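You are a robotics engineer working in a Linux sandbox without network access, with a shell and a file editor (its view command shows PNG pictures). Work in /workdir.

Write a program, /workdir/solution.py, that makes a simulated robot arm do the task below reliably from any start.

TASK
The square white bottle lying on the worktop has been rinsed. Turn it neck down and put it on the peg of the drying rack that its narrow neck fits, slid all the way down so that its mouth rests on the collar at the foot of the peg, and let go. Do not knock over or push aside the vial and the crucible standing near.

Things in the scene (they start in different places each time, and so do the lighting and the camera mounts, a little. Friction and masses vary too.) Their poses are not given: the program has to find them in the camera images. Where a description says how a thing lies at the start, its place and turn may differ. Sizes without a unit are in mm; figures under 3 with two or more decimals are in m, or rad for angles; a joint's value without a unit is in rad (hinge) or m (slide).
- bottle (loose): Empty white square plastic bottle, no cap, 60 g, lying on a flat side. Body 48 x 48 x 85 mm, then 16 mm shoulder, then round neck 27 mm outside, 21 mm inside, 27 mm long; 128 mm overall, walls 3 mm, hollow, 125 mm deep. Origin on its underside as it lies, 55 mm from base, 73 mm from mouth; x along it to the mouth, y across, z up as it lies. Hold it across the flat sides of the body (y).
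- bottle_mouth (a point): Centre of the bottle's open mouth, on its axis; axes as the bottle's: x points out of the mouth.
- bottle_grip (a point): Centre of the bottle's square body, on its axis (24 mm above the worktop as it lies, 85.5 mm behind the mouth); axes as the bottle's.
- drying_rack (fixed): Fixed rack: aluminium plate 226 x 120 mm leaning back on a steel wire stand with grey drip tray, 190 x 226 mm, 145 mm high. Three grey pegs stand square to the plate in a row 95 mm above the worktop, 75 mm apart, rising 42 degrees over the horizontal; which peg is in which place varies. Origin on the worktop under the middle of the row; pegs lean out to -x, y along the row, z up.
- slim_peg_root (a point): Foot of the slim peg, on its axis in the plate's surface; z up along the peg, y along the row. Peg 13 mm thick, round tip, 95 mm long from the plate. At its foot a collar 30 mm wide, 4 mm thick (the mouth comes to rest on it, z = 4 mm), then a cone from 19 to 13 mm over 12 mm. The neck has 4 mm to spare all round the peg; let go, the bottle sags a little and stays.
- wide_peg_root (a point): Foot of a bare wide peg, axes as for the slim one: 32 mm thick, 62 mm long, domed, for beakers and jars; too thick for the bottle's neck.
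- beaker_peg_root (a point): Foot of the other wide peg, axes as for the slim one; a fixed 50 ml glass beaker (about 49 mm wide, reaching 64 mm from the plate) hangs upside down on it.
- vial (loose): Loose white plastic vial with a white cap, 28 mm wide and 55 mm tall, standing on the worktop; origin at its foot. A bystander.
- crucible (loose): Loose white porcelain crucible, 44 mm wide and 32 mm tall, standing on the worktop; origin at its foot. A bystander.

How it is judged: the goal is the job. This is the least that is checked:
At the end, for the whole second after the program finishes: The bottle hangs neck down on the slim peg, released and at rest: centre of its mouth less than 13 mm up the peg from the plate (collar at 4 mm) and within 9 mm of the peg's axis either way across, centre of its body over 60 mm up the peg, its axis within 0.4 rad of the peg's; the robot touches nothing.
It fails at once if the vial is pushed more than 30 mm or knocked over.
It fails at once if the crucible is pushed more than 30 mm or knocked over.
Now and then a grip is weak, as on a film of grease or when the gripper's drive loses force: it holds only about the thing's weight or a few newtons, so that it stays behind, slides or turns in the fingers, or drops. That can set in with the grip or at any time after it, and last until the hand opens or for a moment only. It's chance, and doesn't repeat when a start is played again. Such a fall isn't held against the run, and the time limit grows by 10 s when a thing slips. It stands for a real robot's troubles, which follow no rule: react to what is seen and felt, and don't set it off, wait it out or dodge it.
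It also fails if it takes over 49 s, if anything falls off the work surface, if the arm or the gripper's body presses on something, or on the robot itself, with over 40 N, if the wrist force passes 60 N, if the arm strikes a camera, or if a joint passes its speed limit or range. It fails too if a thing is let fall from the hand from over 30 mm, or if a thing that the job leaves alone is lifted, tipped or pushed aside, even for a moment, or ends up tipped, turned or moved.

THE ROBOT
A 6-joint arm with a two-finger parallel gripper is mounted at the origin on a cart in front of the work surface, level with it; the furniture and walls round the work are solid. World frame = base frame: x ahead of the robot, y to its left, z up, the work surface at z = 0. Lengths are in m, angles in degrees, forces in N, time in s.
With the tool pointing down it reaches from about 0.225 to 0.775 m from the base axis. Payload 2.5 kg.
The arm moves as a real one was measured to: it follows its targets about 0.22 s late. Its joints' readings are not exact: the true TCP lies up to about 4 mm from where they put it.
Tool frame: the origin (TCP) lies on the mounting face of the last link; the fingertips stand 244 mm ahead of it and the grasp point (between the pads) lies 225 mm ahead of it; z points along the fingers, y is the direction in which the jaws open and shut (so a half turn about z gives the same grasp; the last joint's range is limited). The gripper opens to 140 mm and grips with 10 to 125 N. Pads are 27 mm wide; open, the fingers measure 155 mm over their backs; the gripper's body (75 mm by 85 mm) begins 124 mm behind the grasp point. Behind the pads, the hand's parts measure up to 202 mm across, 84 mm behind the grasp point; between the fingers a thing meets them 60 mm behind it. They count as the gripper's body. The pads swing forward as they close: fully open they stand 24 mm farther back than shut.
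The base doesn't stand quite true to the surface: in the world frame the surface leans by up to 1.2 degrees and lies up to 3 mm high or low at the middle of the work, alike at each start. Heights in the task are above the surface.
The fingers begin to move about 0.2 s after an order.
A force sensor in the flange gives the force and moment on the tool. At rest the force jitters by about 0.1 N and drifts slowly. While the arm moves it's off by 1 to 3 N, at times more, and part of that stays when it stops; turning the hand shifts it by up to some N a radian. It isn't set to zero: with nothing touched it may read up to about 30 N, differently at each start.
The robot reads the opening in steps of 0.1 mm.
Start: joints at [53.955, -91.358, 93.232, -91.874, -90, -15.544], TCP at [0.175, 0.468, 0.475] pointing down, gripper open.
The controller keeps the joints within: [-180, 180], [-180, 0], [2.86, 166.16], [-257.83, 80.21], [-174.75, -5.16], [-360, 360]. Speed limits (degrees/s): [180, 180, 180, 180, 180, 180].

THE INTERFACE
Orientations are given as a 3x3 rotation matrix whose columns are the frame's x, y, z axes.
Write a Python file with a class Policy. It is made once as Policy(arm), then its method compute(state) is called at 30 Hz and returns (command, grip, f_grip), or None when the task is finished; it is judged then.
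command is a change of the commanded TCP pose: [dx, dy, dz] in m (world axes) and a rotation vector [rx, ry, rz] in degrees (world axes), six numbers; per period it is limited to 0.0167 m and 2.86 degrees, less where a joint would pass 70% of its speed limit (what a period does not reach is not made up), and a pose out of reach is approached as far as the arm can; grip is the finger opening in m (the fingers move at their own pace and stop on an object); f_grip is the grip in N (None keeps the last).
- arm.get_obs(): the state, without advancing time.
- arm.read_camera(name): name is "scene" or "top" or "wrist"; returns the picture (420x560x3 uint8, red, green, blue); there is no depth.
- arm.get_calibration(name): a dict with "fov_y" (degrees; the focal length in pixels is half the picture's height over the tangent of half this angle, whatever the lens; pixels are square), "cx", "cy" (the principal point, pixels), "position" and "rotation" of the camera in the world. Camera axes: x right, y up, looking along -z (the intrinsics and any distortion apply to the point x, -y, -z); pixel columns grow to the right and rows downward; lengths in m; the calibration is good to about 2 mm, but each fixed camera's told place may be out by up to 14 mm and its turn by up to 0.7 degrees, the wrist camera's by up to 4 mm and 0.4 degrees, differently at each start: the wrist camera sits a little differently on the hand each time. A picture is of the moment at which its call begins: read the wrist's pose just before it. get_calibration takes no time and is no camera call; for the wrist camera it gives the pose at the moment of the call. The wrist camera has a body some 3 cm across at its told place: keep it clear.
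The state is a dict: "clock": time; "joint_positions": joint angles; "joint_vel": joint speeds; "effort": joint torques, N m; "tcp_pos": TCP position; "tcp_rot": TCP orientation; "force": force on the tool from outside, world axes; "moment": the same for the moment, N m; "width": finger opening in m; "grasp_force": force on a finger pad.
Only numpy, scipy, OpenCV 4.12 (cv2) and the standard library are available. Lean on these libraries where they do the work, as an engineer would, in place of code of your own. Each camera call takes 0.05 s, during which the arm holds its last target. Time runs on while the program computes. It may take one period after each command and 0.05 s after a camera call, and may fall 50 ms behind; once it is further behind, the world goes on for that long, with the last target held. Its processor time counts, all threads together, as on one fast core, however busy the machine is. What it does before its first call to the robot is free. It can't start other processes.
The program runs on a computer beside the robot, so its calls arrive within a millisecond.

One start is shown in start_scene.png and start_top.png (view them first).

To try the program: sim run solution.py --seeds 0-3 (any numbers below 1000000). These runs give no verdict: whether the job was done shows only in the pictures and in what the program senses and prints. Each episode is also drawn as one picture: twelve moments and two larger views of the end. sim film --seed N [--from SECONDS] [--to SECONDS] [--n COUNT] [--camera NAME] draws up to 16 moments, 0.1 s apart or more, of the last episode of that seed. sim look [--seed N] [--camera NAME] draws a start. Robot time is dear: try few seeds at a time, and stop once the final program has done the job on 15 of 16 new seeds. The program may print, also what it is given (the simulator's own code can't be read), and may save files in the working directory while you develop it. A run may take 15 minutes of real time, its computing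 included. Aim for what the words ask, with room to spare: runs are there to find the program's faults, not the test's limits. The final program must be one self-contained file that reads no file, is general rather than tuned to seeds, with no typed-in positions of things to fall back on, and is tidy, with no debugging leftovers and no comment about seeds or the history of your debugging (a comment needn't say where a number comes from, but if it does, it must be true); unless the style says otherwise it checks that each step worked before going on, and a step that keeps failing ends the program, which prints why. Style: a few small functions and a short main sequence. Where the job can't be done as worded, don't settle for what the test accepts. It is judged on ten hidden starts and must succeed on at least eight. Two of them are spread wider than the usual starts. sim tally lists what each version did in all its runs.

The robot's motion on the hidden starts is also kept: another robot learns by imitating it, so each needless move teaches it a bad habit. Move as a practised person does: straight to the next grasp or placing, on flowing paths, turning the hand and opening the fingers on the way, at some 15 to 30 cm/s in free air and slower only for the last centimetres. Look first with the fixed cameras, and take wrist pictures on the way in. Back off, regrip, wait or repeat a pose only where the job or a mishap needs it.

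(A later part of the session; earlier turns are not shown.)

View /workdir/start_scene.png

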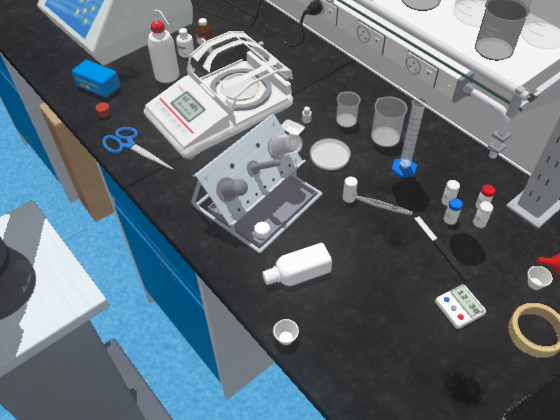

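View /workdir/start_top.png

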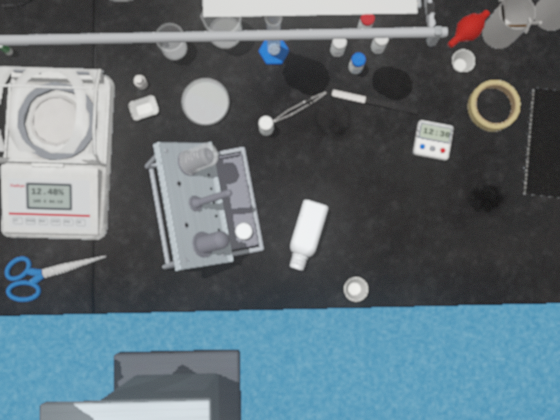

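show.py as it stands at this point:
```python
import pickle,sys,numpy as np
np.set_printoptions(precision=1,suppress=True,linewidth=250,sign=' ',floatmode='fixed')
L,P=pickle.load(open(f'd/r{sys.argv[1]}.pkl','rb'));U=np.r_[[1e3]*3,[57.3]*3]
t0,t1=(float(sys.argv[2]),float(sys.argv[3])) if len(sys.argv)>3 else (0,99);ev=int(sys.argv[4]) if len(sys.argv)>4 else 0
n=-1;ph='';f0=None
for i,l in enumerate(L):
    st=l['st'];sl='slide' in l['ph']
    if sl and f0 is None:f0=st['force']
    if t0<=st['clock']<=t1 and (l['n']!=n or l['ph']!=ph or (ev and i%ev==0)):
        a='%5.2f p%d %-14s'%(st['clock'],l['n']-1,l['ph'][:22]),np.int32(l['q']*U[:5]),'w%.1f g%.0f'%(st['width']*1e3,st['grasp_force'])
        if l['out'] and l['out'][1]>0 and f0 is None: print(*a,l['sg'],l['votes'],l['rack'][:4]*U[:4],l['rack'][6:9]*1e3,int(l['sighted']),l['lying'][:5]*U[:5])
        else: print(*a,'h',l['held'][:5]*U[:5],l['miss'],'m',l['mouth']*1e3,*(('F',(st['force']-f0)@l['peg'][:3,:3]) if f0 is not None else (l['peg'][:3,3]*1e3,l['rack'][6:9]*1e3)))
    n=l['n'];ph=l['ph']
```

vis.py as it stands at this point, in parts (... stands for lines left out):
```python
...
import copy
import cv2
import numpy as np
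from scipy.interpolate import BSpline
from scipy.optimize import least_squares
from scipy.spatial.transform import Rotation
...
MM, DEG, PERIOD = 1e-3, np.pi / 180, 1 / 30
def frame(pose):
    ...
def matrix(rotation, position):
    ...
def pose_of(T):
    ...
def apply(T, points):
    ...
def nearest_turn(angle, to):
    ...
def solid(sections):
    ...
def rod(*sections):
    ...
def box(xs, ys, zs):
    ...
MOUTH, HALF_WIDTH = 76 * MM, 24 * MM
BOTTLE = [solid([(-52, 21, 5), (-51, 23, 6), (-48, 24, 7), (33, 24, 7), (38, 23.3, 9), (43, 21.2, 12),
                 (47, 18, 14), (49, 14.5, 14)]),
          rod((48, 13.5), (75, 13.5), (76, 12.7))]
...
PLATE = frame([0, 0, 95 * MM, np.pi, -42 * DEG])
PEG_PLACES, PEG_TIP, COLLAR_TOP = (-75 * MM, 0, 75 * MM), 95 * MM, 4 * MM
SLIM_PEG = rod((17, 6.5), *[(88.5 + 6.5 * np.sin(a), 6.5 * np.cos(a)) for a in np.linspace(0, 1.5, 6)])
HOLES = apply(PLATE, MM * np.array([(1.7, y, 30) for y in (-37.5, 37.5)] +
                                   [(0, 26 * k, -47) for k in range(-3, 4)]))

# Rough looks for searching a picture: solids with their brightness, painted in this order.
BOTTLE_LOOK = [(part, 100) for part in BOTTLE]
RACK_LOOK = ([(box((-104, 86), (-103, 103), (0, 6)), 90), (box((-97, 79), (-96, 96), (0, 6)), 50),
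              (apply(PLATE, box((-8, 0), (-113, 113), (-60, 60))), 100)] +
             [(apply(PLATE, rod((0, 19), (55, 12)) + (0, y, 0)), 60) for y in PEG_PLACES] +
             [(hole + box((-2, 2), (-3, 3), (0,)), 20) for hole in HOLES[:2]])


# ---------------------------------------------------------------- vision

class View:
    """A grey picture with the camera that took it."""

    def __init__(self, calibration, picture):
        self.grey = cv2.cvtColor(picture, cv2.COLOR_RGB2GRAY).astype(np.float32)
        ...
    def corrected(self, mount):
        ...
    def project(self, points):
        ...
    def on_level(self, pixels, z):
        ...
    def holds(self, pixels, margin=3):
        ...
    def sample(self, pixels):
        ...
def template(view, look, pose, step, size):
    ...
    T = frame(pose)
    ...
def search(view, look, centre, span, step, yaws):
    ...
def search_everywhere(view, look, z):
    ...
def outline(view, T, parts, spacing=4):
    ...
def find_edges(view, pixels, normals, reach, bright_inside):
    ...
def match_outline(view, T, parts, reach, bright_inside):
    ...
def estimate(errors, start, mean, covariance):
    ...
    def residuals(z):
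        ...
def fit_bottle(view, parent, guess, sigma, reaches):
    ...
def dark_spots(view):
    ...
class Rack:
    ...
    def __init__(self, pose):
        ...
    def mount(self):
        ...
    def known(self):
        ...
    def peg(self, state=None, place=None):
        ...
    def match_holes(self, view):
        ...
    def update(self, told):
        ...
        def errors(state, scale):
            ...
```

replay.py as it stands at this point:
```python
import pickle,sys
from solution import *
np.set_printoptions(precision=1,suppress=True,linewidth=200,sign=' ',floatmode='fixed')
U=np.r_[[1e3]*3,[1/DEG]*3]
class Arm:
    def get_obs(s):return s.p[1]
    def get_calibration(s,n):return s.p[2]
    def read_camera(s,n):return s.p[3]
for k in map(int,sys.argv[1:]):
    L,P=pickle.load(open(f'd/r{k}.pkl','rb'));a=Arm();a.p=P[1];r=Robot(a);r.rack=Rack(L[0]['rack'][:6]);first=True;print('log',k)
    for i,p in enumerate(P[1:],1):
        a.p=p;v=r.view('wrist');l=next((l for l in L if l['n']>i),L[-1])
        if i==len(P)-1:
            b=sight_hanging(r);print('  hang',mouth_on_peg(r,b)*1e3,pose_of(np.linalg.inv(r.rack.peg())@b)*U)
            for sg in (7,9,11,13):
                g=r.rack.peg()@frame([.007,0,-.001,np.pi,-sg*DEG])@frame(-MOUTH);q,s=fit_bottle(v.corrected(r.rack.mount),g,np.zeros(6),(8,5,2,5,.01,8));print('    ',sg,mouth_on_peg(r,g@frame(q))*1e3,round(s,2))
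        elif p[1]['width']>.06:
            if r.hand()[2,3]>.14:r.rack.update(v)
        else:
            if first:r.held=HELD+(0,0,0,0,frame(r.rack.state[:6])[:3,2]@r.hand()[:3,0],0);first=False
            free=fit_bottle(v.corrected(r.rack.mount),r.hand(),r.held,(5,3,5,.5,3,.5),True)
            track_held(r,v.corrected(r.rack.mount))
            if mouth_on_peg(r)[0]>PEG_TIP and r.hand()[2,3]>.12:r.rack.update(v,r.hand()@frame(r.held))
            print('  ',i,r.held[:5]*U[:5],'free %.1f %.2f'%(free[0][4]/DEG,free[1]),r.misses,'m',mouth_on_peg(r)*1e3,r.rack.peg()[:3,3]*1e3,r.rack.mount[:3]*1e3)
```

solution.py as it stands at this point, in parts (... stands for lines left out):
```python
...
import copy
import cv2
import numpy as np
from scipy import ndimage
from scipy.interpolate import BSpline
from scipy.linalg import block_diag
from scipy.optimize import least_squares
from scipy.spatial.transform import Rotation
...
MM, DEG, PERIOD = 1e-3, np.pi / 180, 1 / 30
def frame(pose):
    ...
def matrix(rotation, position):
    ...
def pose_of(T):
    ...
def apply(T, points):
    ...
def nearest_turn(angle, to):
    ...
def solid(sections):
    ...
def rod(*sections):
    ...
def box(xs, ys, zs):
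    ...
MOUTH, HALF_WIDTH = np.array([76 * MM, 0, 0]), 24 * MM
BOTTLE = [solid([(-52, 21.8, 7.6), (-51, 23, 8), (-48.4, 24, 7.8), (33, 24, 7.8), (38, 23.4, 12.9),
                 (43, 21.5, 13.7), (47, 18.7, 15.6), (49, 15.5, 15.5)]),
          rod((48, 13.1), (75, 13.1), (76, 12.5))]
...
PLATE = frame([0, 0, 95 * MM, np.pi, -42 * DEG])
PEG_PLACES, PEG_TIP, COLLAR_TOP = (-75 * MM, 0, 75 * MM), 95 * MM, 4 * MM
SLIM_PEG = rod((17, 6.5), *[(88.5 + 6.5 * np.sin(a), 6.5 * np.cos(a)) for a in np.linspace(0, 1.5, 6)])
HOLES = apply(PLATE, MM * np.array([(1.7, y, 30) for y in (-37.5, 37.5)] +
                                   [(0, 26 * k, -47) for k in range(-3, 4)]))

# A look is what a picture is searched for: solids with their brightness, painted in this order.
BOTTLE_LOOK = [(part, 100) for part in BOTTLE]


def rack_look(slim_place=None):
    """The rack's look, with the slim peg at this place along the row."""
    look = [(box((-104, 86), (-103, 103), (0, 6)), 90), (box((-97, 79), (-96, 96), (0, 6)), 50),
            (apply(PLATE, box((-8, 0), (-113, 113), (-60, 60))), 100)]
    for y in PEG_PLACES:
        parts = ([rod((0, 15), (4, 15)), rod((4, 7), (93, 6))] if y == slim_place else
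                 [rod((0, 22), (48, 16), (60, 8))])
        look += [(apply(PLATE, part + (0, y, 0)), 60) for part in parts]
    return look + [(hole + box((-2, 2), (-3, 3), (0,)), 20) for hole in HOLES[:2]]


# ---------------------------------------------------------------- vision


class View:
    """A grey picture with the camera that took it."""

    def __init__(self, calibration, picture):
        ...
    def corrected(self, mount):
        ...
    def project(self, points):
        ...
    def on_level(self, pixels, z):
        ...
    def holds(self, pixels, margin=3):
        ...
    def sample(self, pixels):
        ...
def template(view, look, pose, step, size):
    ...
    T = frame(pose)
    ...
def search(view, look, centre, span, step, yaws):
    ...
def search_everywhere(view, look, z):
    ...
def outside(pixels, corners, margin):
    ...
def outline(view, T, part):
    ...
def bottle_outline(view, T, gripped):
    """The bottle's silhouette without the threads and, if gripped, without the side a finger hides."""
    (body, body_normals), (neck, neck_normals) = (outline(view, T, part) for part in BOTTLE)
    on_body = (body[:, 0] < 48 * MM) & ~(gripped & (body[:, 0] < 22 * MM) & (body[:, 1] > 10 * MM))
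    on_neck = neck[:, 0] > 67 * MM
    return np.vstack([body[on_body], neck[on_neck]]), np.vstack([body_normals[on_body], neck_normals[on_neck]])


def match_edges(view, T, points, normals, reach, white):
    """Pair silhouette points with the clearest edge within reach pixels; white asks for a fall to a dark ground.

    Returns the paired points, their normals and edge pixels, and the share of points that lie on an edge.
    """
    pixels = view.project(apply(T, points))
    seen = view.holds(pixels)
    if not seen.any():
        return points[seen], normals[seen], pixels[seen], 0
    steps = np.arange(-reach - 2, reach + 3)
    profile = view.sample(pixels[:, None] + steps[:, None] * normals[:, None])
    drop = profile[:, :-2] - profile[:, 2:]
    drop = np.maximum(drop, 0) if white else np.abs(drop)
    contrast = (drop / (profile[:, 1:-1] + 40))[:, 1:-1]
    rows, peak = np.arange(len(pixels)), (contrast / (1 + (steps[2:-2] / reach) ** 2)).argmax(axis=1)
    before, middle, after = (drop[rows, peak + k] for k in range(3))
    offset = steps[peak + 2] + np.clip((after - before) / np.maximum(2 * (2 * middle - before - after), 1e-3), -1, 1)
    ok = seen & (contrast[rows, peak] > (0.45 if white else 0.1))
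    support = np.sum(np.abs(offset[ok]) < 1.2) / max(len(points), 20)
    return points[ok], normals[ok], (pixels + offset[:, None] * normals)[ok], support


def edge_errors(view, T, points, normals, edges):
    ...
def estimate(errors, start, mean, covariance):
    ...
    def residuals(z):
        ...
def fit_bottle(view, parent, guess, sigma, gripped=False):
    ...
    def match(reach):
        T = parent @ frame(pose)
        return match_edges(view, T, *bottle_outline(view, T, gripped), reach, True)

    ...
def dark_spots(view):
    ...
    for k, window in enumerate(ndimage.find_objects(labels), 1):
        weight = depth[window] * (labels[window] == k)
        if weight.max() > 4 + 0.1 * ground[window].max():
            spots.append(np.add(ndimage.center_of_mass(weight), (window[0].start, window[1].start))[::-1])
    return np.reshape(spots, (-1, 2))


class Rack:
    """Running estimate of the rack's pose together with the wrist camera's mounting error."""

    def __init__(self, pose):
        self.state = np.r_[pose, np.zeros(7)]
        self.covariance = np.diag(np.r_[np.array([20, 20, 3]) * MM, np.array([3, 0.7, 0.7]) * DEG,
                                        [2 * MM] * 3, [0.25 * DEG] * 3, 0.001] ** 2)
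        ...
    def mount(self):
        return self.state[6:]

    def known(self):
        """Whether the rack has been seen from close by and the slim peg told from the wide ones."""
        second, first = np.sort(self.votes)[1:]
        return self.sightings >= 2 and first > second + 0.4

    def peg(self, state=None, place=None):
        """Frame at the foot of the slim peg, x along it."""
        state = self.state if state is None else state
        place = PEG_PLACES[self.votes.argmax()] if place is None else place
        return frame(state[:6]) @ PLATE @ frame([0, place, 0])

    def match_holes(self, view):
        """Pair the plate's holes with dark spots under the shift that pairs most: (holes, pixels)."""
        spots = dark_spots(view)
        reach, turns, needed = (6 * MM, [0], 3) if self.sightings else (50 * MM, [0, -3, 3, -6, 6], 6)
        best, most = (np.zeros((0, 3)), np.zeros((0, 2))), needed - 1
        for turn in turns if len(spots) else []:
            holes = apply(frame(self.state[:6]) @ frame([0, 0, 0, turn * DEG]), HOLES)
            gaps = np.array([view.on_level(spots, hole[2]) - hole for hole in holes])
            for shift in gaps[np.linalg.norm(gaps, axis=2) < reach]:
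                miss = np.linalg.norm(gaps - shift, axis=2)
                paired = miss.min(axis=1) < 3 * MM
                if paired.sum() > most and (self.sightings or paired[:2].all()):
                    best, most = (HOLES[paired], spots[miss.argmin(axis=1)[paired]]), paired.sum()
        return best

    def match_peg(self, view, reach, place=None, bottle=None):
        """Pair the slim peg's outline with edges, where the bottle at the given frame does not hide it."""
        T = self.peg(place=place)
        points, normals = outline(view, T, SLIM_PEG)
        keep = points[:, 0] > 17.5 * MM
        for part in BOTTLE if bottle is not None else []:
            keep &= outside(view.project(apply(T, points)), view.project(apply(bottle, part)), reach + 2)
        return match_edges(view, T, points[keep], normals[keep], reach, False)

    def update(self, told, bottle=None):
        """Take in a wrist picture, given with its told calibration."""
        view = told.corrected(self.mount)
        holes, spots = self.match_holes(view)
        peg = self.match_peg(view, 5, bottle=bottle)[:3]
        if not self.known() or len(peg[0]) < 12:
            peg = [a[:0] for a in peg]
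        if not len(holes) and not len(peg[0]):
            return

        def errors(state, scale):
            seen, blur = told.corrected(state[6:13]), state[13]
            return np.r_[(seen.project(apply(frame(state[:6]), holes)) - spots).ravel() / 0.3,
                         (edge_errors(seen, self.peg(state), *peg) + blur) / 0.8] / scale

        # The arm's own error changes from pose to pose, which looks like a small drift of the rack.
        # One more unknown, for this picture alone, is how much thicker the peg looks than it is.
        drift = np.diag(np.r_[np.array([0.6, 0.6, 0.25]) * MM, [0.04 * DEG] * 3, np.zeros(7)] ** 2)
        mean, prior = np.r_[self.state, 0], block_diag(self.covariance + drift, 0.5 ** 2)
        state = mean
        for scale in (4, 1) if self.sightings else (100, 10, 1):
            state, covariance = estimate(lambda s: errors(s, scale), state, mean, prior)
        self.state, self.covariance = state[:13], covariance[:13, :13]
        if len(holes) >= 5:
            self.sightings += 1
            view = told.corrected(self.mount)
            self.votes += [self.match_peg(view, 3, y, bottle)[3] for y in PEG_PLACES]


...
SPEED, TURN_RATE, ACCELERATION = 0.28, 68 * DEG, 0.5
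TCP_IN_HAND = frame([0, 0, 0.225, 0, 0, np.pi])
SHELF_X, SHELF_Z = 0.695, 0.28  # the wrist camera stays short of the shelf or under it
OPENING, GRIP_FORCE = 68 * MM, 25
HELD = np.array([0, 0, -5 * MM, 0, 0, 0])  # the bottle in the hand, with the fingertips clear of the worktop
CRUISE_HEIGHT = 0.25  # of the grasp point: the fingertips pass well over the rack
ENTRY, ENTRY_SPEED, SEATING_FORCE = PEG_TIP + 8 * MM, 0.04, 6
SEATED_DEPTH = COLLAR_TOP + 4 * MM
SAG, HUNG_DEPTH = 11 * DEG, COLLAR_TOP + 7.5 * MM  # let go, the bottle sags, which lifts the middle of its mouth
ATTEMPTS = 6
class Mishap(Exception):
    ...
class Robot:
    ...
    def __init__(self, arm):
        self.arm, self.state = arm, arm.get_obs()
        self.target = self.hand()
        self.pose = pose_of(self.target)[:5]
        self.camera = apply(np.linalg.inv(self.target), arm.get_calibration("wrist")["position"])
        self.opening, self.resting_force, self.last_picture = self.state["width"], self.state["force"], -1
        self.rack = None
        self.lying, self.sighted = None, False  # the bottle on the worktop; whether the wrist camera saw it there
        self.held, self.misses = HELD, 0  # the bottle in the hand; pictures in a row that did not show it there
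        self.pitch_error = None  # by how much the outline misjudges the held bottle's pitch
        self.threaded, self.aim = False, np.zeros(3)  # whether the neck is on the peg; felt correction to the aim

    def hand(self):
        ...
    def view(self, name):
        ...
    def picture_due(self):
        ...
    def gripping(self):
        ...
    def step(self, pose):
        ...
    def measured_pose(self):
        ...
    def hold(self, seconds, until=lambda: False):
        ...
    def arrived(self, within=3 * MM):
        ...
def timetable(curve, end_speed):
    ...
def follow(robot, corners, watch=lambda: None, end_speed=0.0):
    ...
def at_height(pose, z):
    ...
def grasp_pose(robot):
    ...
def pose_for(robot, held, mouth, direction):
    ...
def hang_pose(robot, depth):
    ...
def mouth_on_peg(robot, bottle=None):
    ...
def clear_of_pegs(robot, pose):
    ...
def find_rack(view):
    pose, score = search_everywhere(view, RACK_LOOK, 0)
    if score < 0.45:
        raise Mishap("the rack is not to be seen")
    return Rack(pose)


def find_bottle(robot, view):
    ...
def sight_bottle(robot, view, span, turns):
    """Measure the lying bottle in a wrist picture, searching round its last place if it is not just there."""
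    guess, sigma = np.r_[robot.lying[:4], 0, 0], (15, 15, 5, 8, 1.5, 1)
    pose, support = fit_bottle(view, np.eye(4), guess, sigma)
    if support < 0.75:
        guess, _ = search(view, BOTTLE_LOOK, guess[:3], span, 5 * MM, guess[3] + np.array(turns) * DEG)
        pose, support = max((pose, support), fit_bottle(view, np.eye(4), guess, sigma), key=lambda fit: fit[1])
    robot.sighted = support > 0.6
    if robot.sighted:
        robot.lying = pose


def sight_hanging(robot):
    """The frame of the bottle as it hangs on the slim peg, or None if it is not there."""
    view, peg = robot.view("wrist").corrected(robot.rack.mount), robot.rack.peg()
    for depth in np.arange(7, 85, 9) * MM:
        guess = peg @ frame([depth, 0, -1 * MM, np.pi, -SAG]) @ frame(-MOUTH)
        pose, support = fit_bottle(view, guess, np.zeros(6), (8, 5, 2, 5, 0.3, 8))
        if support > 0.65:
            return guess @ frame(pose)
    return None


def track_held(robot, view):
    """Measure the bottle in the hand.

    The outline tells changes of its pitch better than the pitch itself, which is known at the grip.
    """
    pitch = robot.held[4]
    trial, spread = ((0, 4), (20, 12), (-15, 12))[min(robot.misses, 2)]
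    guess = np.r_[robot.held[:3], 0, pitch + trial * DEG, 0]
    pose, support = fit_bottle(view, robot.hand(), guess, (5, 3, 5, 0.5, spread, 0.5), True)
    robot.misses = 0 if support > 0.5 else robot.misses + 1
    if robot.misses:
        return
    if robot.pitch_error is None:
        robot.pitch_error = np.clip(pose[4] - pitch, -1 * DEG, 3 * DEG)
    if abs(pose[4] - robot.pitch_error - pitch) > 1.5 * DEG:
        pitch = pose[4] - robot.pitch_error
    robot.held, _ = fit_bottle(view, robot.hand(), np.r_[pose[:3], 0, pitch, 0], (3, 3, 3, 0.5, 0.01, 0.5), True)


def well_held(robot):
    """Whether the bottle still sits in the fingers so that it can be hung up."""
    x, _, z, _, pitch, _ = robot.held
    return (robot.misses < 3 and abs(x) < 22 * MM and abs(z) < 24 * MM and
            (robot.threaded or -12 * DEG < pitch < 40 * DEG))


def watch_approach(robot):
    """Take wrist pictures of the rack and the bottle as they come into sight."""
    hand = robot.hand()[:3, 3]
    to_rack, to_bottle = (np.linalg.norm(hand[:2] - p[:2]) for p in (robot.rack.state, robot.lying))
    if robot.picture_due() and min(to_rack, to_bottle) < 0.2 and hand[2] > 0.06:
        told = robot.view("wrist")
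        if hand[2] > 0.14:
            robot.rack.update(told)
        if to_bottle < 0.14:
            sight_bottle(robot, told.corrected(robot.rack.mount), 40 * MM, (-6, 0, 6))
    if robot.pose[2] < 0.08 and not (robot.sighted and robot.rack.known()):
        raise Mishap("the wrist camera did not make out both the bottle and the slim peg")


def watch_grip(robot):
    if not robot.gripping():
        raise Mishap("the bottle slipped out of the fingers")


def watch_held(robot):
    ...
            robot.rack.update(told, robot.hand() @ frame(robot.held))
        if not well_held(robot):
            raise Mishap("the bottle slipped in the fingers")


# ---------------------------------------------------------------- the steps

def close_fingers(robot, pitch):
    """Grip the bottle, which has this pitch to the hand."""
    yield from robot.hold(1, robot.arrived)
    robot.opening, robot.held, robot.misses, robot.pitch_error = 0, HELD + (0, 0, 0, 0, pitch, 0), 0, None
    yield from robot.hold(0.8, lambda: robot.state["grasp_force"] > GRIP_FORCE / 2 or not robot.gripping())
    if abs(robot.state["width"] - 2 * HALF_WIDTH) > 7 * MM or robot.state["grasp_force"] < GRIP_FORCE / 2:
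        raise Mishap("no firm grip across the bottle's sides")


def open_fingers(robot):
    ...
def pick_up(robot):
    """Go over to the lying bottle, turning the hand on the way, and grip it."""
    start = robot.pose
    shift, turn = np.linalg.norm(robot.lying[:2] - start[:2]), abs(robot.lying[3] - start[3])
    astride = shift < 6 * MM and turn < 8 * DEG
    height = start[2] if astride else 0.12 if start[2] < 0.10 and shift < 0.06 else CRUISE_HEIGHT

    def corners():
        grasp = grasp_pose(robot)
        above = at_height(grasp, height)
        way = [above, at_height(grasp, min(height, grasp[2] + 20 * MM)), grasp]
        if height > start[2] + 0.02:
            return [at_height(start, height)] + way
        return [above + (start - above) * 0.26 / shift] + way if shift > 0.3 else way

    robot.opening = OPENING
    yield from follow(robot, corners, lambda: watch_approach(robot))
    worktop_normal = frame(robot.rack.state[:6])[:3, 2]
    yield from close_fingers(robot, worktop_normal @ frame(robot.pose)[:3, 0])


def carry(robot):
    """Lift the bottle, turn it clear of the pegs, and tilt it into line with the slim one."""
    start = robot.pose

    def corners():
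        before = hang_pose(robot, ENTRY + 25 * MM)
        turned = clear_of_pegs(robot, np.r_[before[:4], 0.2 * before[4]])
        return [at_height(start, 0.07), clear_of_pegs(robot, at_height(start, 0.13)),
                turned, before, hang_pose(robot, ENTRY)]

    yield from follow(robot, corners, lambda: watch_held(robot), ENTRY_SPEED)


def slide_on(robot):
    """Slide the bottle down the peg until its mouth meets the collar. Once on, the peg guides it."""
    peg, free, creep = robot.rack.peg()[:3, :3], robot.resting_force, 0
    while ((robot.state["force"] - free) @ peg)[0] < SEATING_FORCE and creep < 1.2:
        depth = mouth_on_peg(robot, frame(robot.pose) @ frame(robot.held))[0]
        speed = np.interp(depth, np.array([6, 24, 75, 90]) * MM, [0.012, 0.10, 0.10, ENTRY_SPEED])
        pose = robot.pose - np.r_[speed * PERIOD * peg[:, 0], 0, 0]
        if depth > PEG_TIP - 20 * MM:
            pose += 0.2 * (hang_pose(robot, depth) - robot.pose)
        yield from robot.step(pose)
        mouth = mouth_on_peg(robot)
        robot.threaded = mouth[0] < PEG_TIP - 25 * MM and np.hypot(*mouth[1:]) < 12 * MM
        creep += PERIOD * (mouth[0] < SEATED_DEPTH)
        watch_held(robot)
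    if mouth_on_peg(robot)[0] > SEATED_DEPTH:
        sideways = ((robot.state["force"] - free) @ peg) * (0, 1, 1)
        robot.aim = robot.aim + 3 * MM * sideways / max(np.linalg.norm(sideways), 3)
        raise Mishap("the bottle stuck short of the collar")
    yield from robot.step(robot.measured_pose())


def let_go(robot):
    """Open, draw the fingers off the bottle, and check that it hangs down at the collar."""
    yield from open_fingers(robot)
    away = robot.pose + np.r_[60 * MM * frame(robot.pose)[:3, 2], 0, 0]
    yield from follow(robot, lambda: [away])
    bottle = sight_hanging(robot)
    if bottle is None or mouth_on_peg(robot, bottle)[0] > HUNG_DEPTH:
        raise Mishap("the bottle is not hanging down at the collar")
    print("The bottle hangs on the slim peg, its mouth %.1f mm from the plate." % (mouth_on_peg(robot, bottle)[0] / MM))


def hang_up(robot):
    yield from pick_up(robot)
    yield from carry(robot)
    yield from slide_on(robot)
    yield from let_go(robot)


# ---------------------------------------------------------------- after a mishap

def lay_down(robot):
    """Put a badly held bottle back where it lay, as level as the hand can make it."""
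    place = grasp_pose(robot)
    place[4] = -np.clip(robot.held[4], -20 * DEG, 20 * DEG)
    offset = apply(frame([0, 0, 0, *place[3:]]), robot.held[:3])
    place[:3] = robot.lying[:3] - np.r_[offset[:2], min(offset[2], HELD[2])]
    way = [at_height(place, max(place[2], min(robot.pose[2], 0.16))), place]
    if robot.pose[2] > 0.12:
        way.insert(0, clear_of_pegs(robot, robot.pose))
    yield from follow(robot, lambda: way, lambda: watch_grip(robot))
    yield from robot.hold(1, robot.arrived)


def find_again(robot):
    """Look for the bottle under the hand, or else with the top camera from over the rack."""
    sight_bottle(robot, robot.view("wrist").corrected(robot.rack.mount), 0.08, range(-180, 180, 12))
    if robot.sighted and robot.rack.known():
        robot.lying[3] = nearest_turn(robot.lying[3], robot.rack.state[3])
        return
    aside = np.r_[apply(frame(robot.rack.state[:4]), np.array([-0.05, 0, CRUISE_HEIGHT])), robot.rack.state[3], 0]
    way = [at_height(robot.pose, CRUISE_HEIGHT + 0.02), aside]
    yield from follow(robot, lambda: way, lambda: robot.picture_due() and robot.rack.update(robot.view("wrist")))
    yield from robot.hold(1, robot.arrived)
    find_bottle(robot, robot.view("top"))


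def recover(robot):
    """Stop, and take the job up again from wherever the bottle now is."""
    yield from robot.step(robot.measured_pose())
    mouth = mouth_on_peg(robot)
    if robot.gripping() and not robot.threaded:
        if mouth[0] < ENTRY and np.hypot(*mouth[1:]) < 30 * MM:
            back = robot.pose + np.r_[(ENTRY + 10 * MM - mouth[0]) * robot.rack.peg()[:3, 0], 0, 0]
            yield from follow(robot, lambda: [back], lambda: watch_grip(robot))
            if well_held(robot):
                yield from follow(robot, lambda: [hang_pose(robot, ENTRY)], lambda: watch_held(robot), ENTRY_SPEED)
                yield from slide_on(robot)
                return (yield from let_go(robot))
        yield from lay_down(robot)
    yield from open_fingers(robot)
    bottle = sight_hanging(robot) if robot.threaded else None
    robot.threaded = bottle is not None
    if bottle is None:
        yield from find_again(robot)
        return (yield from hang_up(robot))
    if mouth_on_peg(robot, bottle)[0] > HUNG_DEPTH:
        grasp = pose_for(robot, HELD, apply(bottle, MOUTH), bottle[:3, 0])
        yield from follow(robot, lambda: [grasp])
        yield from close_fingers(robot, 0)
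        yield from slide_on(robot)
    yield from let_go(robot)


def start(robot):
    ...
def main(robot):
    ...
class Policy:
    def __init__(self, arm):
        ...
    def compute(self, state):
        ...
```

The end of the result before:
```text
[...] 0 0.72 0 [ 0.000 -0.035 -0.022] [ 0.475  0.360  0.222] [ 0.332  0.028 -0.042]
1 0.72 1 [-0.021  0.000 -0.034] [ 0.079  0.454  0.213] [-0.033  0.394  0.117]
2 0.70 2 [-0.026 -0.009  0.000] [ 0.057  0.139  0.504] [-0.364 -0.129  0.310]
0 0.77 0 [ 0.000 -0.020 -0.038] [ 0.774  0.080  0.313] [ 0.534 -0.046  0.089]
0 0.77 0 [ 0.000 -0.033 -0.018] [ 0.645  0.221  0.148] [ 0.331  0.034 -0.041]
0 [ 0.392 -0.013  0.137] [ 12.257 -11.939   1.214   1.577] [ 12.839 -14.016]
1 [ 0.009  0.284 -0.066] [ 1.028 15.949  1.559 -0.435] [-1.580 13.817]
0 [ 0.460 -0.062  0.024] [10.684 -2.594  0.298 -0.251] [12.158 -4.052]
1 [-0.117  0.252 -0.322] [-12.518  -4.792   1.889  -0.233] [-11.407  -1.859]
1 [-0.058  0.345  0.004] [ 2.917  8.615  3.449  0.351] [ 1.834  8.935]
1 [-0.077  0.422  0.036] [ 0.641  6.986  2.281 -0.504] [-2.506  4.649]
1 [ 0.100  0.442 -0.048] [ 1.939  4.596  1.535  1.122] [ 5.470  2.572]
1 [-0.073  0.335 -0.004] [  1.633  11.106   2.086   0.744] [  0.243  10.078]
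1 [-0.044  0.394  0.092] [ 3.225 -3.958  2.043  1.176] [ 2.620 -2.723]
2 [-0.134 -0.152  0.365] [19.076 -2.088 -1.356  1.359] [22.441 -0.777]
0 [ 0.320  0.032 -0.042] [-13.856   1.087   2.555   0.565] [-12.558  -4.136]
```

```bash
cd /workdir; python3 - <<'E'
s=open('solution.py').read()
def rep(a,b):
    global s
    assert s.count(a)==1,(a,s.count(a)); s=s.replace(a,b)
def cut(a,b,new):
    global s
    i=s.index(a);j=s.index(b,i);s=s[:i]+new+s[j:]
cut("\n\ndef rack_look","# ---------------------------------------------------------------- vision",'''RACK_LOOK = ([(box((-104, 86), (-103, 103), (0, 6)), 90), (box((-97, 79), (-96, 96), (0, 6)), 50),
              (apply(PLATE, box((-8, 0), (-113, 113), (-60, 60))), 100)] +
             [(apply(PLATE, rod((0, 22), (48, 16), (60, 8)) + (0, y, 0)), 60) for y in PEG_PLACES] +
             [(hole + box((-2, 2), (-3, 3), (0,)), 20) for hole in HOLES[:2]])


''')
rep('''    ok = seen & (contrast[rows, peak] > (0.45 if white else 0.1))
''','''    ok = seen & (contrast[rows, peak] > least)
''')
rep('''def match_edges(view, T, points, normals, reach, white):
    """Pair silhouette points with the clearest edge within reach pixels; white asks for a fall to a dark ground.
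''','''def match_edges(view, T, points, normals, reach, least, white):
    """Pair silhouette points with the clearest edge within reach pixels that has at least some contrast.

    white asks for edges that are lighter inside than outside.''')
rep("        return match_edges(view, T, *bottle_outline(view, T, gripped), reach, True)\n",'''        points, normals = bottle_outline(view, T, gripped)
        least = np.where(points[:, 0] > 60 * MM, 0.4, 0.17)  # on a light ground the neck's edge is misplaced
        return match_edges(view, T, points, normals, reach, least, True)
''')
rep("normals[keep], reach, False)","normals[keep], reach, 0.1, False)")
cut("class Rack:","    def peg(self",'''def collar_contrast(view, T):
    """How much lighter it is just outside a slim peg's collar than on it, for the peg at this frame."""
    a = np.linspace(-100, 100, 21) * DEG
    inner, outer = (view.sample(view.project(apply(T, MM * np.c_[0 * a + 3, r * np.sin(a), r * np.cos(a)]))[None])
                    for r in (10, 20))
    return np.log((outer + 1) / (inner + 1)).mean()


class Rack:
    """Running estimate of the rack's pose, of the slim peg's place and of the wrist camera's mounting error."""

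    def __init__(self, pose, top_view):
        self.state = np.r_[pose, np.zeros(7)]
        self.covariance = np.diag(np.r_[np.array([20, 20, 3]) * MM, np.array([2, 0.7, 0.7]) * DEG,
                                        [2 * MM] * 3, [0.25 * DEG] * 3, 0.001] ** 2)
        self.votes = np.array([collar_contrast(top_view, self.peg(place=y)) for y in PEG_PLACES])
        self.sightings = 0

    @property
    def mount(self):
        return self.state[6:]

    def rough(self):
        return self.covariance[0, 0] > (10 * MM) ** 2

    def allow_for(self, error):
        """Take over the top camera's error at another thing, if nothing better is known."""
        if self.rough():
            self.state[:2] += error
            self.covariance[:2, :2] = np.eye(2) * (5 * MM) ** 2

    def known(self):
        """Whether the wrist camera has found the rack and borne out which peg is the slim one."""
        second, first = np.sort(self.votes)[1:]
        return self.sightings > 0 and first > second + 0.9

''')
cut("    def match_holes","    def match_peg",'''    def match_holes(self, view):
        """Pair the plate's holes with dark spots under the shift that pairs most: (holes, pixels).

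        The small holes repeat, so a long shift counts only if it pairs a large hole too.
        """
        spots = dark_spots(view)
        reach, needed = (50 * MM, 4) if self.rough() else (6 * MM if self.sightings else 12 * MM, 3)
        best, most = (np.zeros((0, 3)), np.zeros((0, 2))), needed - 1
        for turn in ([0] if self.sightings else [0, -2.5, 2.5]) if len(spots) else []:
            holes = apply(frame(self.state[:6]) @ frame([0, 0, 0, turn * DEG]), HOLES)
            gaps = np.array([view.on_level(spots, hole[2]) - hole for hole in holes])
            for shift in gaps[np.linalg.norm(gaps, axis=2) < reach]:
                miss = np.linalg.norm(gaps - shift, axis=2)
                paired = miss.min(axis=1) < 3 * MM
                if paired.sum() > most and (paired[:2].any() or not self.rough()):
                    best, most = (HOLES[paired], spots[miss.argmin(axis=1)[paired]]), paired.sum()
        return best

''')
rep("        if not self.known() or len(peg[0]) < 12:","        if not self.sightings or len(peg[0]) < 12:")
rep('''        if len(holes) >= 5:
            self.sightings += 1
            view = told.corrected(self.mount)
            self.votes +=''','''        self.sightings += 1
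        view = told.corrected(self.mount)
        self.votes +=''')
rep("return Rack(pose)","return Rack(pose, view)")
cut("def track_held","def well_held",'''def track_held(robot, view):
    """Measure the bottle in the hand.

    The outline tells changes of pitch better than the pitch itself, which at the grip is the worktop's.
    """
    trial, spread = ((0, 4), (20, 12), (-15, 12))[min(robot.misses, 2)]
    guess = np.r_[robot.held[:3], 0, robot.held[4] + trial * DEG, 0]
    pose, support = fit_bottle(view, robot.hand(), guess, (5, 3, 5, 0.5, spread, 0.5), True)
    robot.misses = 0 if support > 0.55 else robot.misses + 1
    if robot.misses:
        return
    if robot.first_pitch is None:
        robot.first_pitch = np.clip(pose[4], -2 * DEG, 3.5 * DEG)
    turned = pose[4] - robot.first_pitch
    pitch = frame(robot.rack.state[:6])[:3, 2] @ robot.gripped_along + (turned if abs(turned) > 1.6 * DEG else 0)
    robot.held, _ = fit_bottle(view, robot.hand(), np.r_[pose[:3], 0, pitch, 0], (3, 3, 3, 0.5, 0.01, 0.5), True)


''')
rep("        self.pitch_error = None  # by how much the outline misjudges the held bottle's pitch\n","        self.gripped_along, self.first_pitch = None, None  # the hand's level heading and the pitch seen at the grip\n")
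rep('''    return (robot.misses < 3 and abs(x) < 22 * MM and abs(z) < 24 * MM and
            (robot.threaded or -12 * DEG < pitch < 40 * DEG))''','''    aimable = robot.misses < 3 and -12 * DEG < pitch < 40 * DEG
    return abs(x) < 22 * MM and abs(z) < 24 * MM and (aimable or robot.threaded)''')
cut("    if robot.picture_due() and min(","def watch_grip",'''    if robot.picture_due() and min(to_rack, to_bottle) < 0.27 and hand[2] > 0.06:
        told = robot.view("wrist")
        if to_bottle < 0.14:
            before = robot.lying
            sight_bottle(robot, told.corrected(robot.rack.mount), 40 * MM, (-6, 0, 6))
            if robot.sighted:
                robot.rack.allow_for(robot.lying[:2] - before[:2])
        if hand[2] > 0.14:
            robot.rack.update(told)
    if robot.pose[2] < 0.08 and not robot.sighted:
        raise Mishap("the wrist camera did not make out the bottle")


''')
rep('''def close_fingers(robot, pitch):
    """Grip the bottle, which has this pitch to the hand."""
    yield from robot.hold(1, robot.arrived)
    robot.opening, robot.held, robot.misses, robot.pitch_error = 0, HELD + (0, 0, 0, 0, pitch, 0), 0, None
''','''def close_fingers(robot):
    yield from robot.hold(1, robot.arrived)
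    robot.opening, robot.held, robot.misses = 0, HELD, 0
    robot.gripped_along, robot.first_pitch = frame([0, 0, 0, robot.pose[3]])[:3, 0], None
''')
rep('''    worktop_normal = frame(robot.rack.state[:6])[:3, 2]
    yield from close_fingers(robot, worktop_normal @ frame(robot.pose)[:3, 0])''','''    yield from close_fingers(robot)''')
cut("def carry(","def slide_on",'''def carry(robot, first_corners):
    """Turn the bottle clear of the pegs and tilt it into line with the slim one, arriving still in motion."""
    def corners():
        before = hang_pose(robot, ENTRY + 25 * MM)
        turned = clear_of_pegs(robot, np.r_[before[:4], 0.2 * before[4]])
        return first_corners + [turned, before, hang_pose(robot, ENTRY)]

    yield from follow(robot, corners, lambda: watch_held(robot), ENTRY_SPEED)
    if not robot.rack.known():
        raise Mishap("the wrist camera did not make out the slim peg")


''')
cut("def let_go","def lay_down",'''def let_go(robot):
    """Open, draw the fingers off the bottle, and check that it hangs down at the collar."""
    yield from open_fingers(robot)
    away = robot.pose + np.r_[60 * MM * frame(robot.pose)[:3, 2], 0, 0]
    yield from follow(robot, lambda: [away])
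    depth = mouth_on_peg(robot, sight_hanging(robot))[0]
    if depth > HUNG_DEPTH:
        raise Mishap("the bottle hangs short of the collar")
    print("The bottle hangs on the slim peg, its mouth %.1f mm from the plate." % (depth / MM))


def hang_up(robot):
    yield from pick_up(robot)
    yield from carry(robot, [at_height(robot.pose, 0.07), clear_of_pegs(robot, at_height(robot.pose, 0.13))])
    yield from slide_on(robot)
    yield from let_go(robot)


# ---------------------------------------------------------------- after a mishap

def back_off(robot):
    """Draw the held bottle back along the peg, if its mouth is at the tip or on it."""
    mouth = mouth_on_peg(robot)
    if mouth[0] < ENTRY and np.hypot(*mouth[1:]) < 30 * MM:
        back = robot.pose + np.r_[(ENTRY + 15 * MM - mouth[0]) * robot.rack.peg()[:3, 0], 0, 0]
        yield from follow(robot, lambda: [back], lambda: watch_grip(robot))


def aim_again(robot):
    """Bring the held bottle to the peg's tip once more, by way of a look at the rack if that is in doubt."""
    if robot.rack.known():
        yield from follow(robot, lambda: [hang_pose(robot, ENTRY)], lambda: watch_held(robot), ENTRY_SPEED)
    else:
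        yield from carry(robot, [np.r_[robot.pose[:2], CRUISE_HEIGHT + 0.03, robot.pose[3], -20 * DEG]])


def grip_on_peg(robot):
    bottle = sight_hanging(robot)
    grasp = pose_for(robot, HELD, apply(bottle, MOUTH), bottle[:3, 0])
    yield from follow(robot, lambda: [grasp])
    yield from close_fingers(robot)


''')
rep('''    """The frame of the bottle as it hangs on the slim peg, or None if it is not there."""''','''    """The frame of the bottle as it hangs on the slim peg."""''')
rep('''            return guess @ frame(pose)
    return None
''','''            return guess @ frame(pose)
    robot.threaded = False
    raise Mishap("the bottle is not on the peg")
''')
rep("    if robot.sighted and robot.rack.known():\n","    if robot.sighted:\n")
rep('''    yield from follow(robot, lambda: way, lambda: robot.picture_due() and robot.rack.update(robot.view("wrist")))
''','''    yield from follow(robot, lambda: way)
''')
cut("def recover","def start",'''def recover(robot):
    """Stop, and take the job up again from wherever the bottle now is."""
    yield from robot.step(robot.measured_pose())
    if robot.threaded:
        if robot.opening > 0:
            yield from grip_on_peg(robot)
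            yield from slide_on(robot)
        return (yield from let_go(robot))
    if robot.gripping():
        yield from back_off(robot)
        if well_held(robot) and mouth_on_peg(robot)[2] > -30 * MM:
            yield from aim_again(robot)
            yield from slide_on(robot)
            return (yield from let_go(robot))
        yield from lay_down(robot)
    yield from open_fingers(robot)
    yield from find_again(robot)
    yield from hang_up(robot)


''')
open('solution.py','w').write(s)
E
cat > replay.py <<'E'
import pickle,sys
from solution import *
np.set_printoptions(precision=1,suppress=True,linewidth=200,sign=' ',floatmode='fixed')
U=np.r_[[1e3]*3,[1/DEG]*3]
class Arm:
    def get_obs(s):return s.p[1]
    def get_calibration(s,n):return s.p[2]
    def read_camera(s,n):return s.p[3]
for k in map(int,sys.argv[1:]):
    L,P=pickle.load(open(f'd/r{k}.pkl','rb'));a=Arm();a.p=P[1];r=Robot(a);v=View(*P[0][2:]);r.rack=find_rack(v);find_bottle(r,v);first=True;fr=[];su=[];ms=[];ap=''
    for i,p in enumerate(P[1:],1):
        a.p=p;r.state=p[1];l=next((l for l in L if l['n']>i),L[-1])
        if p[0]!='wrist':continue
        if p[1]['width']>.06 and not first:
            r.threaded=True
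            try:print('    hang',mouth_on_peg(r,sight_hanging(r))*1e3)
            except Mishap as e:print(e)
            break
        elif p[1]['width']>.06:
            if 'pick_up' not in l['ph'] or ('recover' in l['ph']):continue
            r.last_picture=-1;r.pose=l['q'];watch_approach(r);ap+='%d%s '%(r.rack.sightings,'s' if r.sighted else '')
        else:
            if first:r.gripped_along=r.hand()[:3,0];first=False;print('log',k,ap,r.rack.votes)
            v=r.view('wrist').corrected(r.rack.mount);free=fit_bottle(v,r.hand(),r.held,(5,3,5,.5,4,.5),True);fr.append(free[0][4]/DEG);su.append(free[1])
            r.last_picture=-1;watch_held(r);m=mouth_on_peg(r)
            if m[0]>.1:kn=r.rack.known(),r.rack.votes.copy()
            if m[0]<.1 and abs(m[2])<.01:ms.append(m*1e3)
    print('    free',np.array(fr)-fr[0],'\n    minsup %.2f'%min(su),kn,ms[0],ms[-3],ms[-1])
E
python3 replay.py 0 1 2 3 4 5 6 7 8 9 10
```

```text
log 0 0 0 1 2 3 4s 5s 5s 5s 5s  [ 3.8  0.2  0.3]
Traceback (most recent call last):
  File "/workdir/replay.py", line 25, in <module>
    r.last_picture=-1;watch_held(r);m=mouth_on_peg(r)
                      ~~~~~~~~~~^^^
  File "/workdir/solution.py", line 600, in watch_held
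    watch_grip(robot)
    ~~~~~~~~~~^^^^^^^
  File "/workdir/solution.py", line 595, in watch_grip
    raise Mishap("the bottle slipped out of the fingers")
solution.Mishap: the bottle slipped out of the fingers
```

```bash
cd /workdir; wc solution.py; sed -i 's/if first:r.gripped_along/if first:r.opening=0;r.gripped_along/' replay.py; python3 replay.py 0 1 2 3 4 5 6 7 8 9 10
```

```text
  792  4730 36501 solution.py
log 0 0 0 1 2 3 4s 5s 5s 5s 5s  [ 3.8  0.2  0.3]
    hang [ 7.4 -0.3 -1.0]
    free [ 0.0 -0.2 -0.2 -0.2 -0.4 -0.5 -0.7 -0.7 -0.7 -0.7 -0.5 -0.1 -0.6 -0.6 -0.6 -0.4 -0.6 -0.7 -0.6 -0.2 -0.4  0.4  0.6] 
    minsup 0.77 (np.True_, array([ 8.2,  0.5,  0.3], dtype=float32)) [92.9 -0.3  3.8] [12.9 -0.1  2.7] [ 4.3 -0.3  2.0]
log 1 1 2 3 4 5s 5s 6s 6s 6s  [ 0.3  4.4  0.4]
    hang [ 8.1 -0.2 -1.5]
    free [ 0.0 -0.1 -0.2 -0.1 -0.3 -0.1 -0.4 -0.4 -0.5 -0.4 -0.5 -0.3 -0.5 -0.4 -0.4 -0.6 -0.6 -0.5 -0.5 -0.7  0.1  0.5] 
    minsup 0.83 (np.True_, array([ 0.7,  9.2,  1.0], dtype=float32)) [96.2 -0.1  3.2] [17.8 -0.2  2.3] [ 5.4 -0.2  2.2]
log 2 0 0 1 2 3 4s 4s 4s 4s  [ 4.0  0.3  0.3]
    hang [ 8.7 -0.6 -2.1]
    free [ 0.0 -0.0  0.1  0.0  0.1 -0.0 -0.3 -0.1  0.6  0.8  0.3  0.6  0.6  0.7  0.5  1.2  1.6  2.2] 
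    minsup 0.78 (np.True_, array([ 6.2,  0.4,  0.3], dtype=float32)) [97.6 -0.2  5.0] [19.8 -0.1  3.7] [ 5.9 -0.2  0.1]
log 3 0 0 1 2 3 4s 5s 6s 6s 6s  [ 0.2  2.9  0.1]
    hang [ 8.8 -0.6  1.2]
    free [ 0.0 -0.3 -0.3 -0.3 -0.3 -0.1 -0.1 -0.4 -0.8 -0.9 -0.9 -0.9 -0.9 -0.8 -0.9 -0.7 -0.1  0.0] 
    minsup 0.83 (np.True_, array([ 0.3,  5.2,  0.2], dtype=float32)) [94.7 -0.7  5.2] [15.2 -0.6  3.5] [ 4.7 -0.8  3.6]
log 4 0 1 2 3s 4s 4s 4s 4s  [ 0.2  3.3  0.4]
    hang [ 6.9 -0.1  0.6]
    free [ 0.0  0.1 -0.2 -0.2 -0.1 -0.1 -0.0 -0.4 -0.3 -0.4 -0.3 -0.3 -0.3 -0.2 -0.4 -0.4 -0.4 -0.4 -0.5 -0.5 -0.6 -0.4 -0.5 -0.3 -0.3 -0.8] 
    minsup 0.76 (np.True_, array([  0.7,  11.1,   0.7], dtype=float32)) [99.5  0.2 -2.8] [11.3  0.3 -2.8] [ 4.4  0.3 -3.0]
log 5 0 1 2 3 4s 5s 5s 5s 5s  [ 0.4  3.0  0.4]
    hang [ 8.5  0.0 -2.2]
    free [ 0.0 -0.1 -0.0 -0.0 -0.0 -0.2 -0.1 -0.3 -0.5 -0.5 -0.5 -0.6 -0.6 -0.6 -0.4 -0.7 -0.7 -0.8 -0.7 -0.9 -1.0 -0.7 -0.8 -0.3 -0.4 -0.8] 
    minsup 0.84 (np.True_, array([ 1.2,  9.9,  0.9], dtype=float32)) [92.8 -0.0 -0.4] [ 12.8   0.0   0.0] [ 4.5  0.0 -0.3]
log 6 1 2 3 4 5 6s 7s 7s  [ 0.7  5.3 -0.0]
    hang [ 9.6 -0.4 -1.2]
    free [ 0.0  0.0 -0.1 -0.2 -0.4 -0.0 -0.3 -0.2 -0.4 -0.4 -0.5 -0.7 -0.7 -0.5 -0.6 -0.6 -0.4 -0.4 -0.6] 
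    minsup 0.80 (np.True_, array([ 0.9,  7.0,  0.1], dtype=float32)) [ 93.6   0.1   0.8] [ 13.6   0.0   1.0] [ 4.4 -0.0  0.9]
log 7 0 0 0 1 2 3s 4s 4s 4s  [ 0.2  2.6  0.0]
    hang [ 9.1 -0.1 -1.6]
    free [ 0.0 -0.2 -0.3 -0.8 -0.7 -0.9 -0.5 -0.3 -0.3 -0.4 -0.2 -0.2 -0.1 -0.2 -0.1 -0.2 -0.2 -0.1 -0.2 -0.2 -0.2 -0.3 -0.7] 
    minsup 0.81 (np.True_, array([ 0.7,  4.9,  0.1], dtype=float32)) [ 92.5   0.1   0.0] [12.5 -0.2  0.1] [ 4.4 -0.1 -0.2]
log 8 0 1s 2s 3s 3s  [ 0.2  2.0  0.1]
    hang [ 7.5  0.3  0.2]
    free [ 0.0 -0.0 -0.3 -0.4 -0.3 -0.4 -0.4 -0.4 -0.4 -0.2 -0.3 -0.3 -0.4 -0.3 -0.3 -0.3 -0.3 -0.3 -0.2 -0.2 -0.2 -0.4] 
    minsup 0.79 (np.True_, array([ 0.4,  3.7,  0.2], dtype=float32)) [ 98.5   0.0   0.5] [10.5  0.3 -0.0] [ 4.1  0.4 -0.2]
log 9 0 0 0 0 1 2s 3s 3s  [ 0.1  0.0  1.9]
    hang [ 9.2 -0.1  1.0]
    free [ 0.0 -0.0  0.1  0.2  0.3  0.5  0.8  0.8  0.7  0.8  0.5  0.3  0.3  0.2  0.3  0.5  0.6  0.1] 
    minsup 0.87 (np.True_, array([ 0.1,  0.3,  3.7], dtype=float32)) [ 94.9   0.3   0.3] [15.6  0.2 -0.8] [ 5.0  0.3 -1.1]
log 10 0 0 0 1s 2s 2s  [ 1.6  0.0 -0.0]
    hang [ 7.8  0.2  5.4]
    free [ 0.0 -0.1  0.0 -0.3 -1.0 -0.4 -0.7 -0.4 -0.4 -0.3 -0.4 -0.4 -0.1 -0.4 -0.4 -0.4 -0.4 -0.3 -0.4 -0.3 -0.3 -0.3 -0.3 -0.2] 
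    minsup 0.73 (np.True_, array([ 8.0,  0.4,  0.0], dtype=float32)) [94.4  0.2 -0.3] [ 14.7   0.0   0.0] [ 4.7 -0.1  0.0]
```

```bash
cd /workdir; python3 show.py 4 3 13 | cut -c1-10,32-200 | awk 'NR%2'; python3 - <<'E'
import pickle,numpy as np
np.set_printoptions(precision=2,suppress=True)
for k in range(11):
    L,P=pickle.load(open(f'd/r{k}.pkl','rb'));pk=[l for l in L if 'close' in l['ph']][0];c=[l for l in L if 'carry' in l['ph']]
    print(k,pk['rack'][3:6]*57.3,L[-1]['rack'][3:6]*57.3,pk['lying'][3:]*57.3,c[0]['held'][4]*57.3,c[-1]['held'][4]*57.3)
E
```

```text
 3.20 p4 s [ 463 -299  224  -84    0] w68.0 g0 3 [ 0.4  2.6  0.3] [ 543.4 -124.2    4.3   87.4] [-0.9 -1.0  1.7] 1 [ 476.3 -322.2   22.8  -89.9   -1.2]
 3.70 p6 s [ 476 -322  107  -89    0] w68.0 g0 3 [ 0.4  2.6  0.3] [ 543.6 -124.1    4.4   87.4] [-1.2 -0.7  1.8] 1 [ 476.2 -321.4   25.2  -90.0    0.6]
 4.20 p8 s [ 476 -321   40  -90    0] w68.0 g0 3 [ 0.4  2.6  0.3] [ 543.6 -124.1    4.4   87.4] [-1.2 -0.7  1.8] 1 [ 476.0 -321.6   25.7  -90.1    1.4]
 4.98 p8 s [ 476 -321   31  -90    0] w47.3 g23 h [ 0.0  0.0 -5.0  0.0  0.2] 0 m [ 157.2  -54.5 -238.3] [ 542.1 -124.4   99.4] [-1.2 -0.7  1.8]
 5.27 p10 o [ 476 -321   59  -90    0] w47.3 g26 h [ 0.4 -0.5 -4.3 -0.0  0.2] 0 m [ 159.6  -55.2 -235.9] [ 542.1 -124.4   99.4] [-1.2 -0.7  1.8]
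 5.77 p12 o [ 482 -319  134  -69    0] w47.3 g26 h [ 0.4 -0.5 -4.5 -0.0  0.2] 0 m [ 205.7  -47.0 -184.1] [ 542.1 -124.4   99.4] [-1.2 -0.7  1.8]
 6.27 p14 o [ 493 -316  162  -35    2] w47.3 g26 h [ 0.6 -0.5 -4.4 -0.0  0.2] 0 m [ 217.9    0.9 -140.5] [ 542.2 -125.2   99.5] [-1.4 -0.7  1.8]
 6.77 p16 o [ 503 -313  184   -1    4] w47.3 g26 h [ 0.9 -0.6 -6.8  0.3 -1.5] 0 m [202.6  37.4 -97.2] [ 542.7 -125.2   99.7] [-1.7 -0.8  1.9]
 7.27 p18 o [ 514 -308  206   32    6] w47.3 g26 h [ 0.9 -0.4 -6.2  0.3 -1.5] 0 m [180.1  49.0 -49.8] [ 542.8 -125.0   99.7] [-1.9 -0.8  1.9]
 7.77 p20 o [ 526 -302  226   65   12] w47.3 g26 h [ 0.7  0.2 -3.7  0.2 -1.5] 0 m [161.2  35.7  -7.4] [ 542.9 -124.8   99.7] [-2.1 -0.9  1.9]
 8.27 p22 o [ 533 -285  238   86   29] w47.3 g26 h [ 0.6  0.3 -3.7  0.2 -1.5] 0 m [ 148.6    8.6   13.5] [ 542.4 -124.4   99.5] [-2.2 -0.8  2.2]
 8.77 p24 o [ 534 -257  223   86   43] w47.3 g26 h [ 0.5  0.3 -4.5  0.1 -1.5] 0 m [ 125.9    0.7    2.9] [ 542.1 -124.1   98.9] [-2.2 -0.9  2.7]
 9.02 p25 n [ 534 -250  218   86   43] w47.3 g26 h [ 0.6  0.3 -4.4  0.1 -1.5] 0 m [ 109.3    0.3    0.2] F [-0.0  0.7  0.7]
 9.52 p27 n [ 535 -236  205   86   43] w47.3 g26 h [ 0.4  0.3 -4.8  0.1 -1.5] 0 m [91.2 -0.0 -0.3] F [ 1.1 -0.0 -0.5]
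10.02 p29 n [ 537 -207  179   86   43] w47.3 g26 h [ 0.4  0.2 -4.8  0.2 -1.4] 0 m [62.3  0.1 -0.1] F [ 0.6  0.4 -0.1]
10.52 p31 n [ 538 -184  158   86   43] w47.3 g26 h [ 0.2  0.2 -5.1  0.2 -1.4] 0 m [23.5  0.1 -0.4] F [ 0.3  0.3  0.1]
11.02 p33 n [ 539 -179  154   86   43] w47.3 g26 h [ 0.2  0.2 -5.1  0.1 -1.4] 0 m [ 6.2  0.1 -0.4] F [ 0.6 -0.5 -0.2]
11.35 p34 o [ 538 -180  155   86   43] w47.3 g26 h [ 0.3  0.2 -4.8  0.2 -1.4] 0 m [ 4.0  0.1 -0.1] F [12.8 -2.8  1.2]
12.45 p35 -139  199   86   43] w68.0 g0 h [ 0.3  0.2 -4.8  0.2 -1.4] 0 m [  2.8   1.3  51.9] F [ 0.8 -0.1  0.3]
0 [100.63   0.03  -0.83] [100.58  -0.02  -0.88] [228.54   2.03   0.69] 0.0 3.383679457512906
1 [83.5  -0.16 -0.7 ] [83.57 -0.22 -0.89] [-35.71   1.56   0.76] 0.0 1.4275401307397635
2 [80.64  0.11 -0.56] [80.76  0.09 -0.76] [100.96   1.25  -0.16] 0.0 3.5404297787464873
3 [80.78 -0.28 -0.69] [80.77 -0.05 -0.59] [50.22  2.06  0.2 ] 0.0 1.686016750133816
4 [87.35 -0.21 -0.9 ] [87.36 -0.18 -0.8 ] [-90.07   1.42   0.65] 0.16975583259415036 -1.4531065395318215
5 [83.52 -0.21 -0.63] [83.5  -0.25 -0.81] [-95.15   0.87   0.15] 0.1940040583924617 0.19890534272969485
6 [85.15 -0.09 -0.66] [85.13 -0.08 -0.58] [25.49  0.88  0.19] -0.6100877372885438 -0.6067961271448181
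7 [96.54  0.13 -0.65] [96.75  0.32 -0.62] [-30.65   0.6    0.35] -0.5925551891940303 -0.586732643334715
8 [82.21 -0.29 -0.81] [82.18 -0.28 -0.67] [-22.01   0.24   0.25] -0.7118505460952944 -0.7088408928955496
9 [79.37 -0.17 -0.86] [79.36 -0.19 -0.83] [122.17   0.48  -0.23] 0.459771219055084 0.4629419362100243
10 [96.69 -0.02 -0.76] [96.57 -0.11 -0.85] [243.48   1.61   1.09] 0.4304789159265484 0.0569471328407759
```

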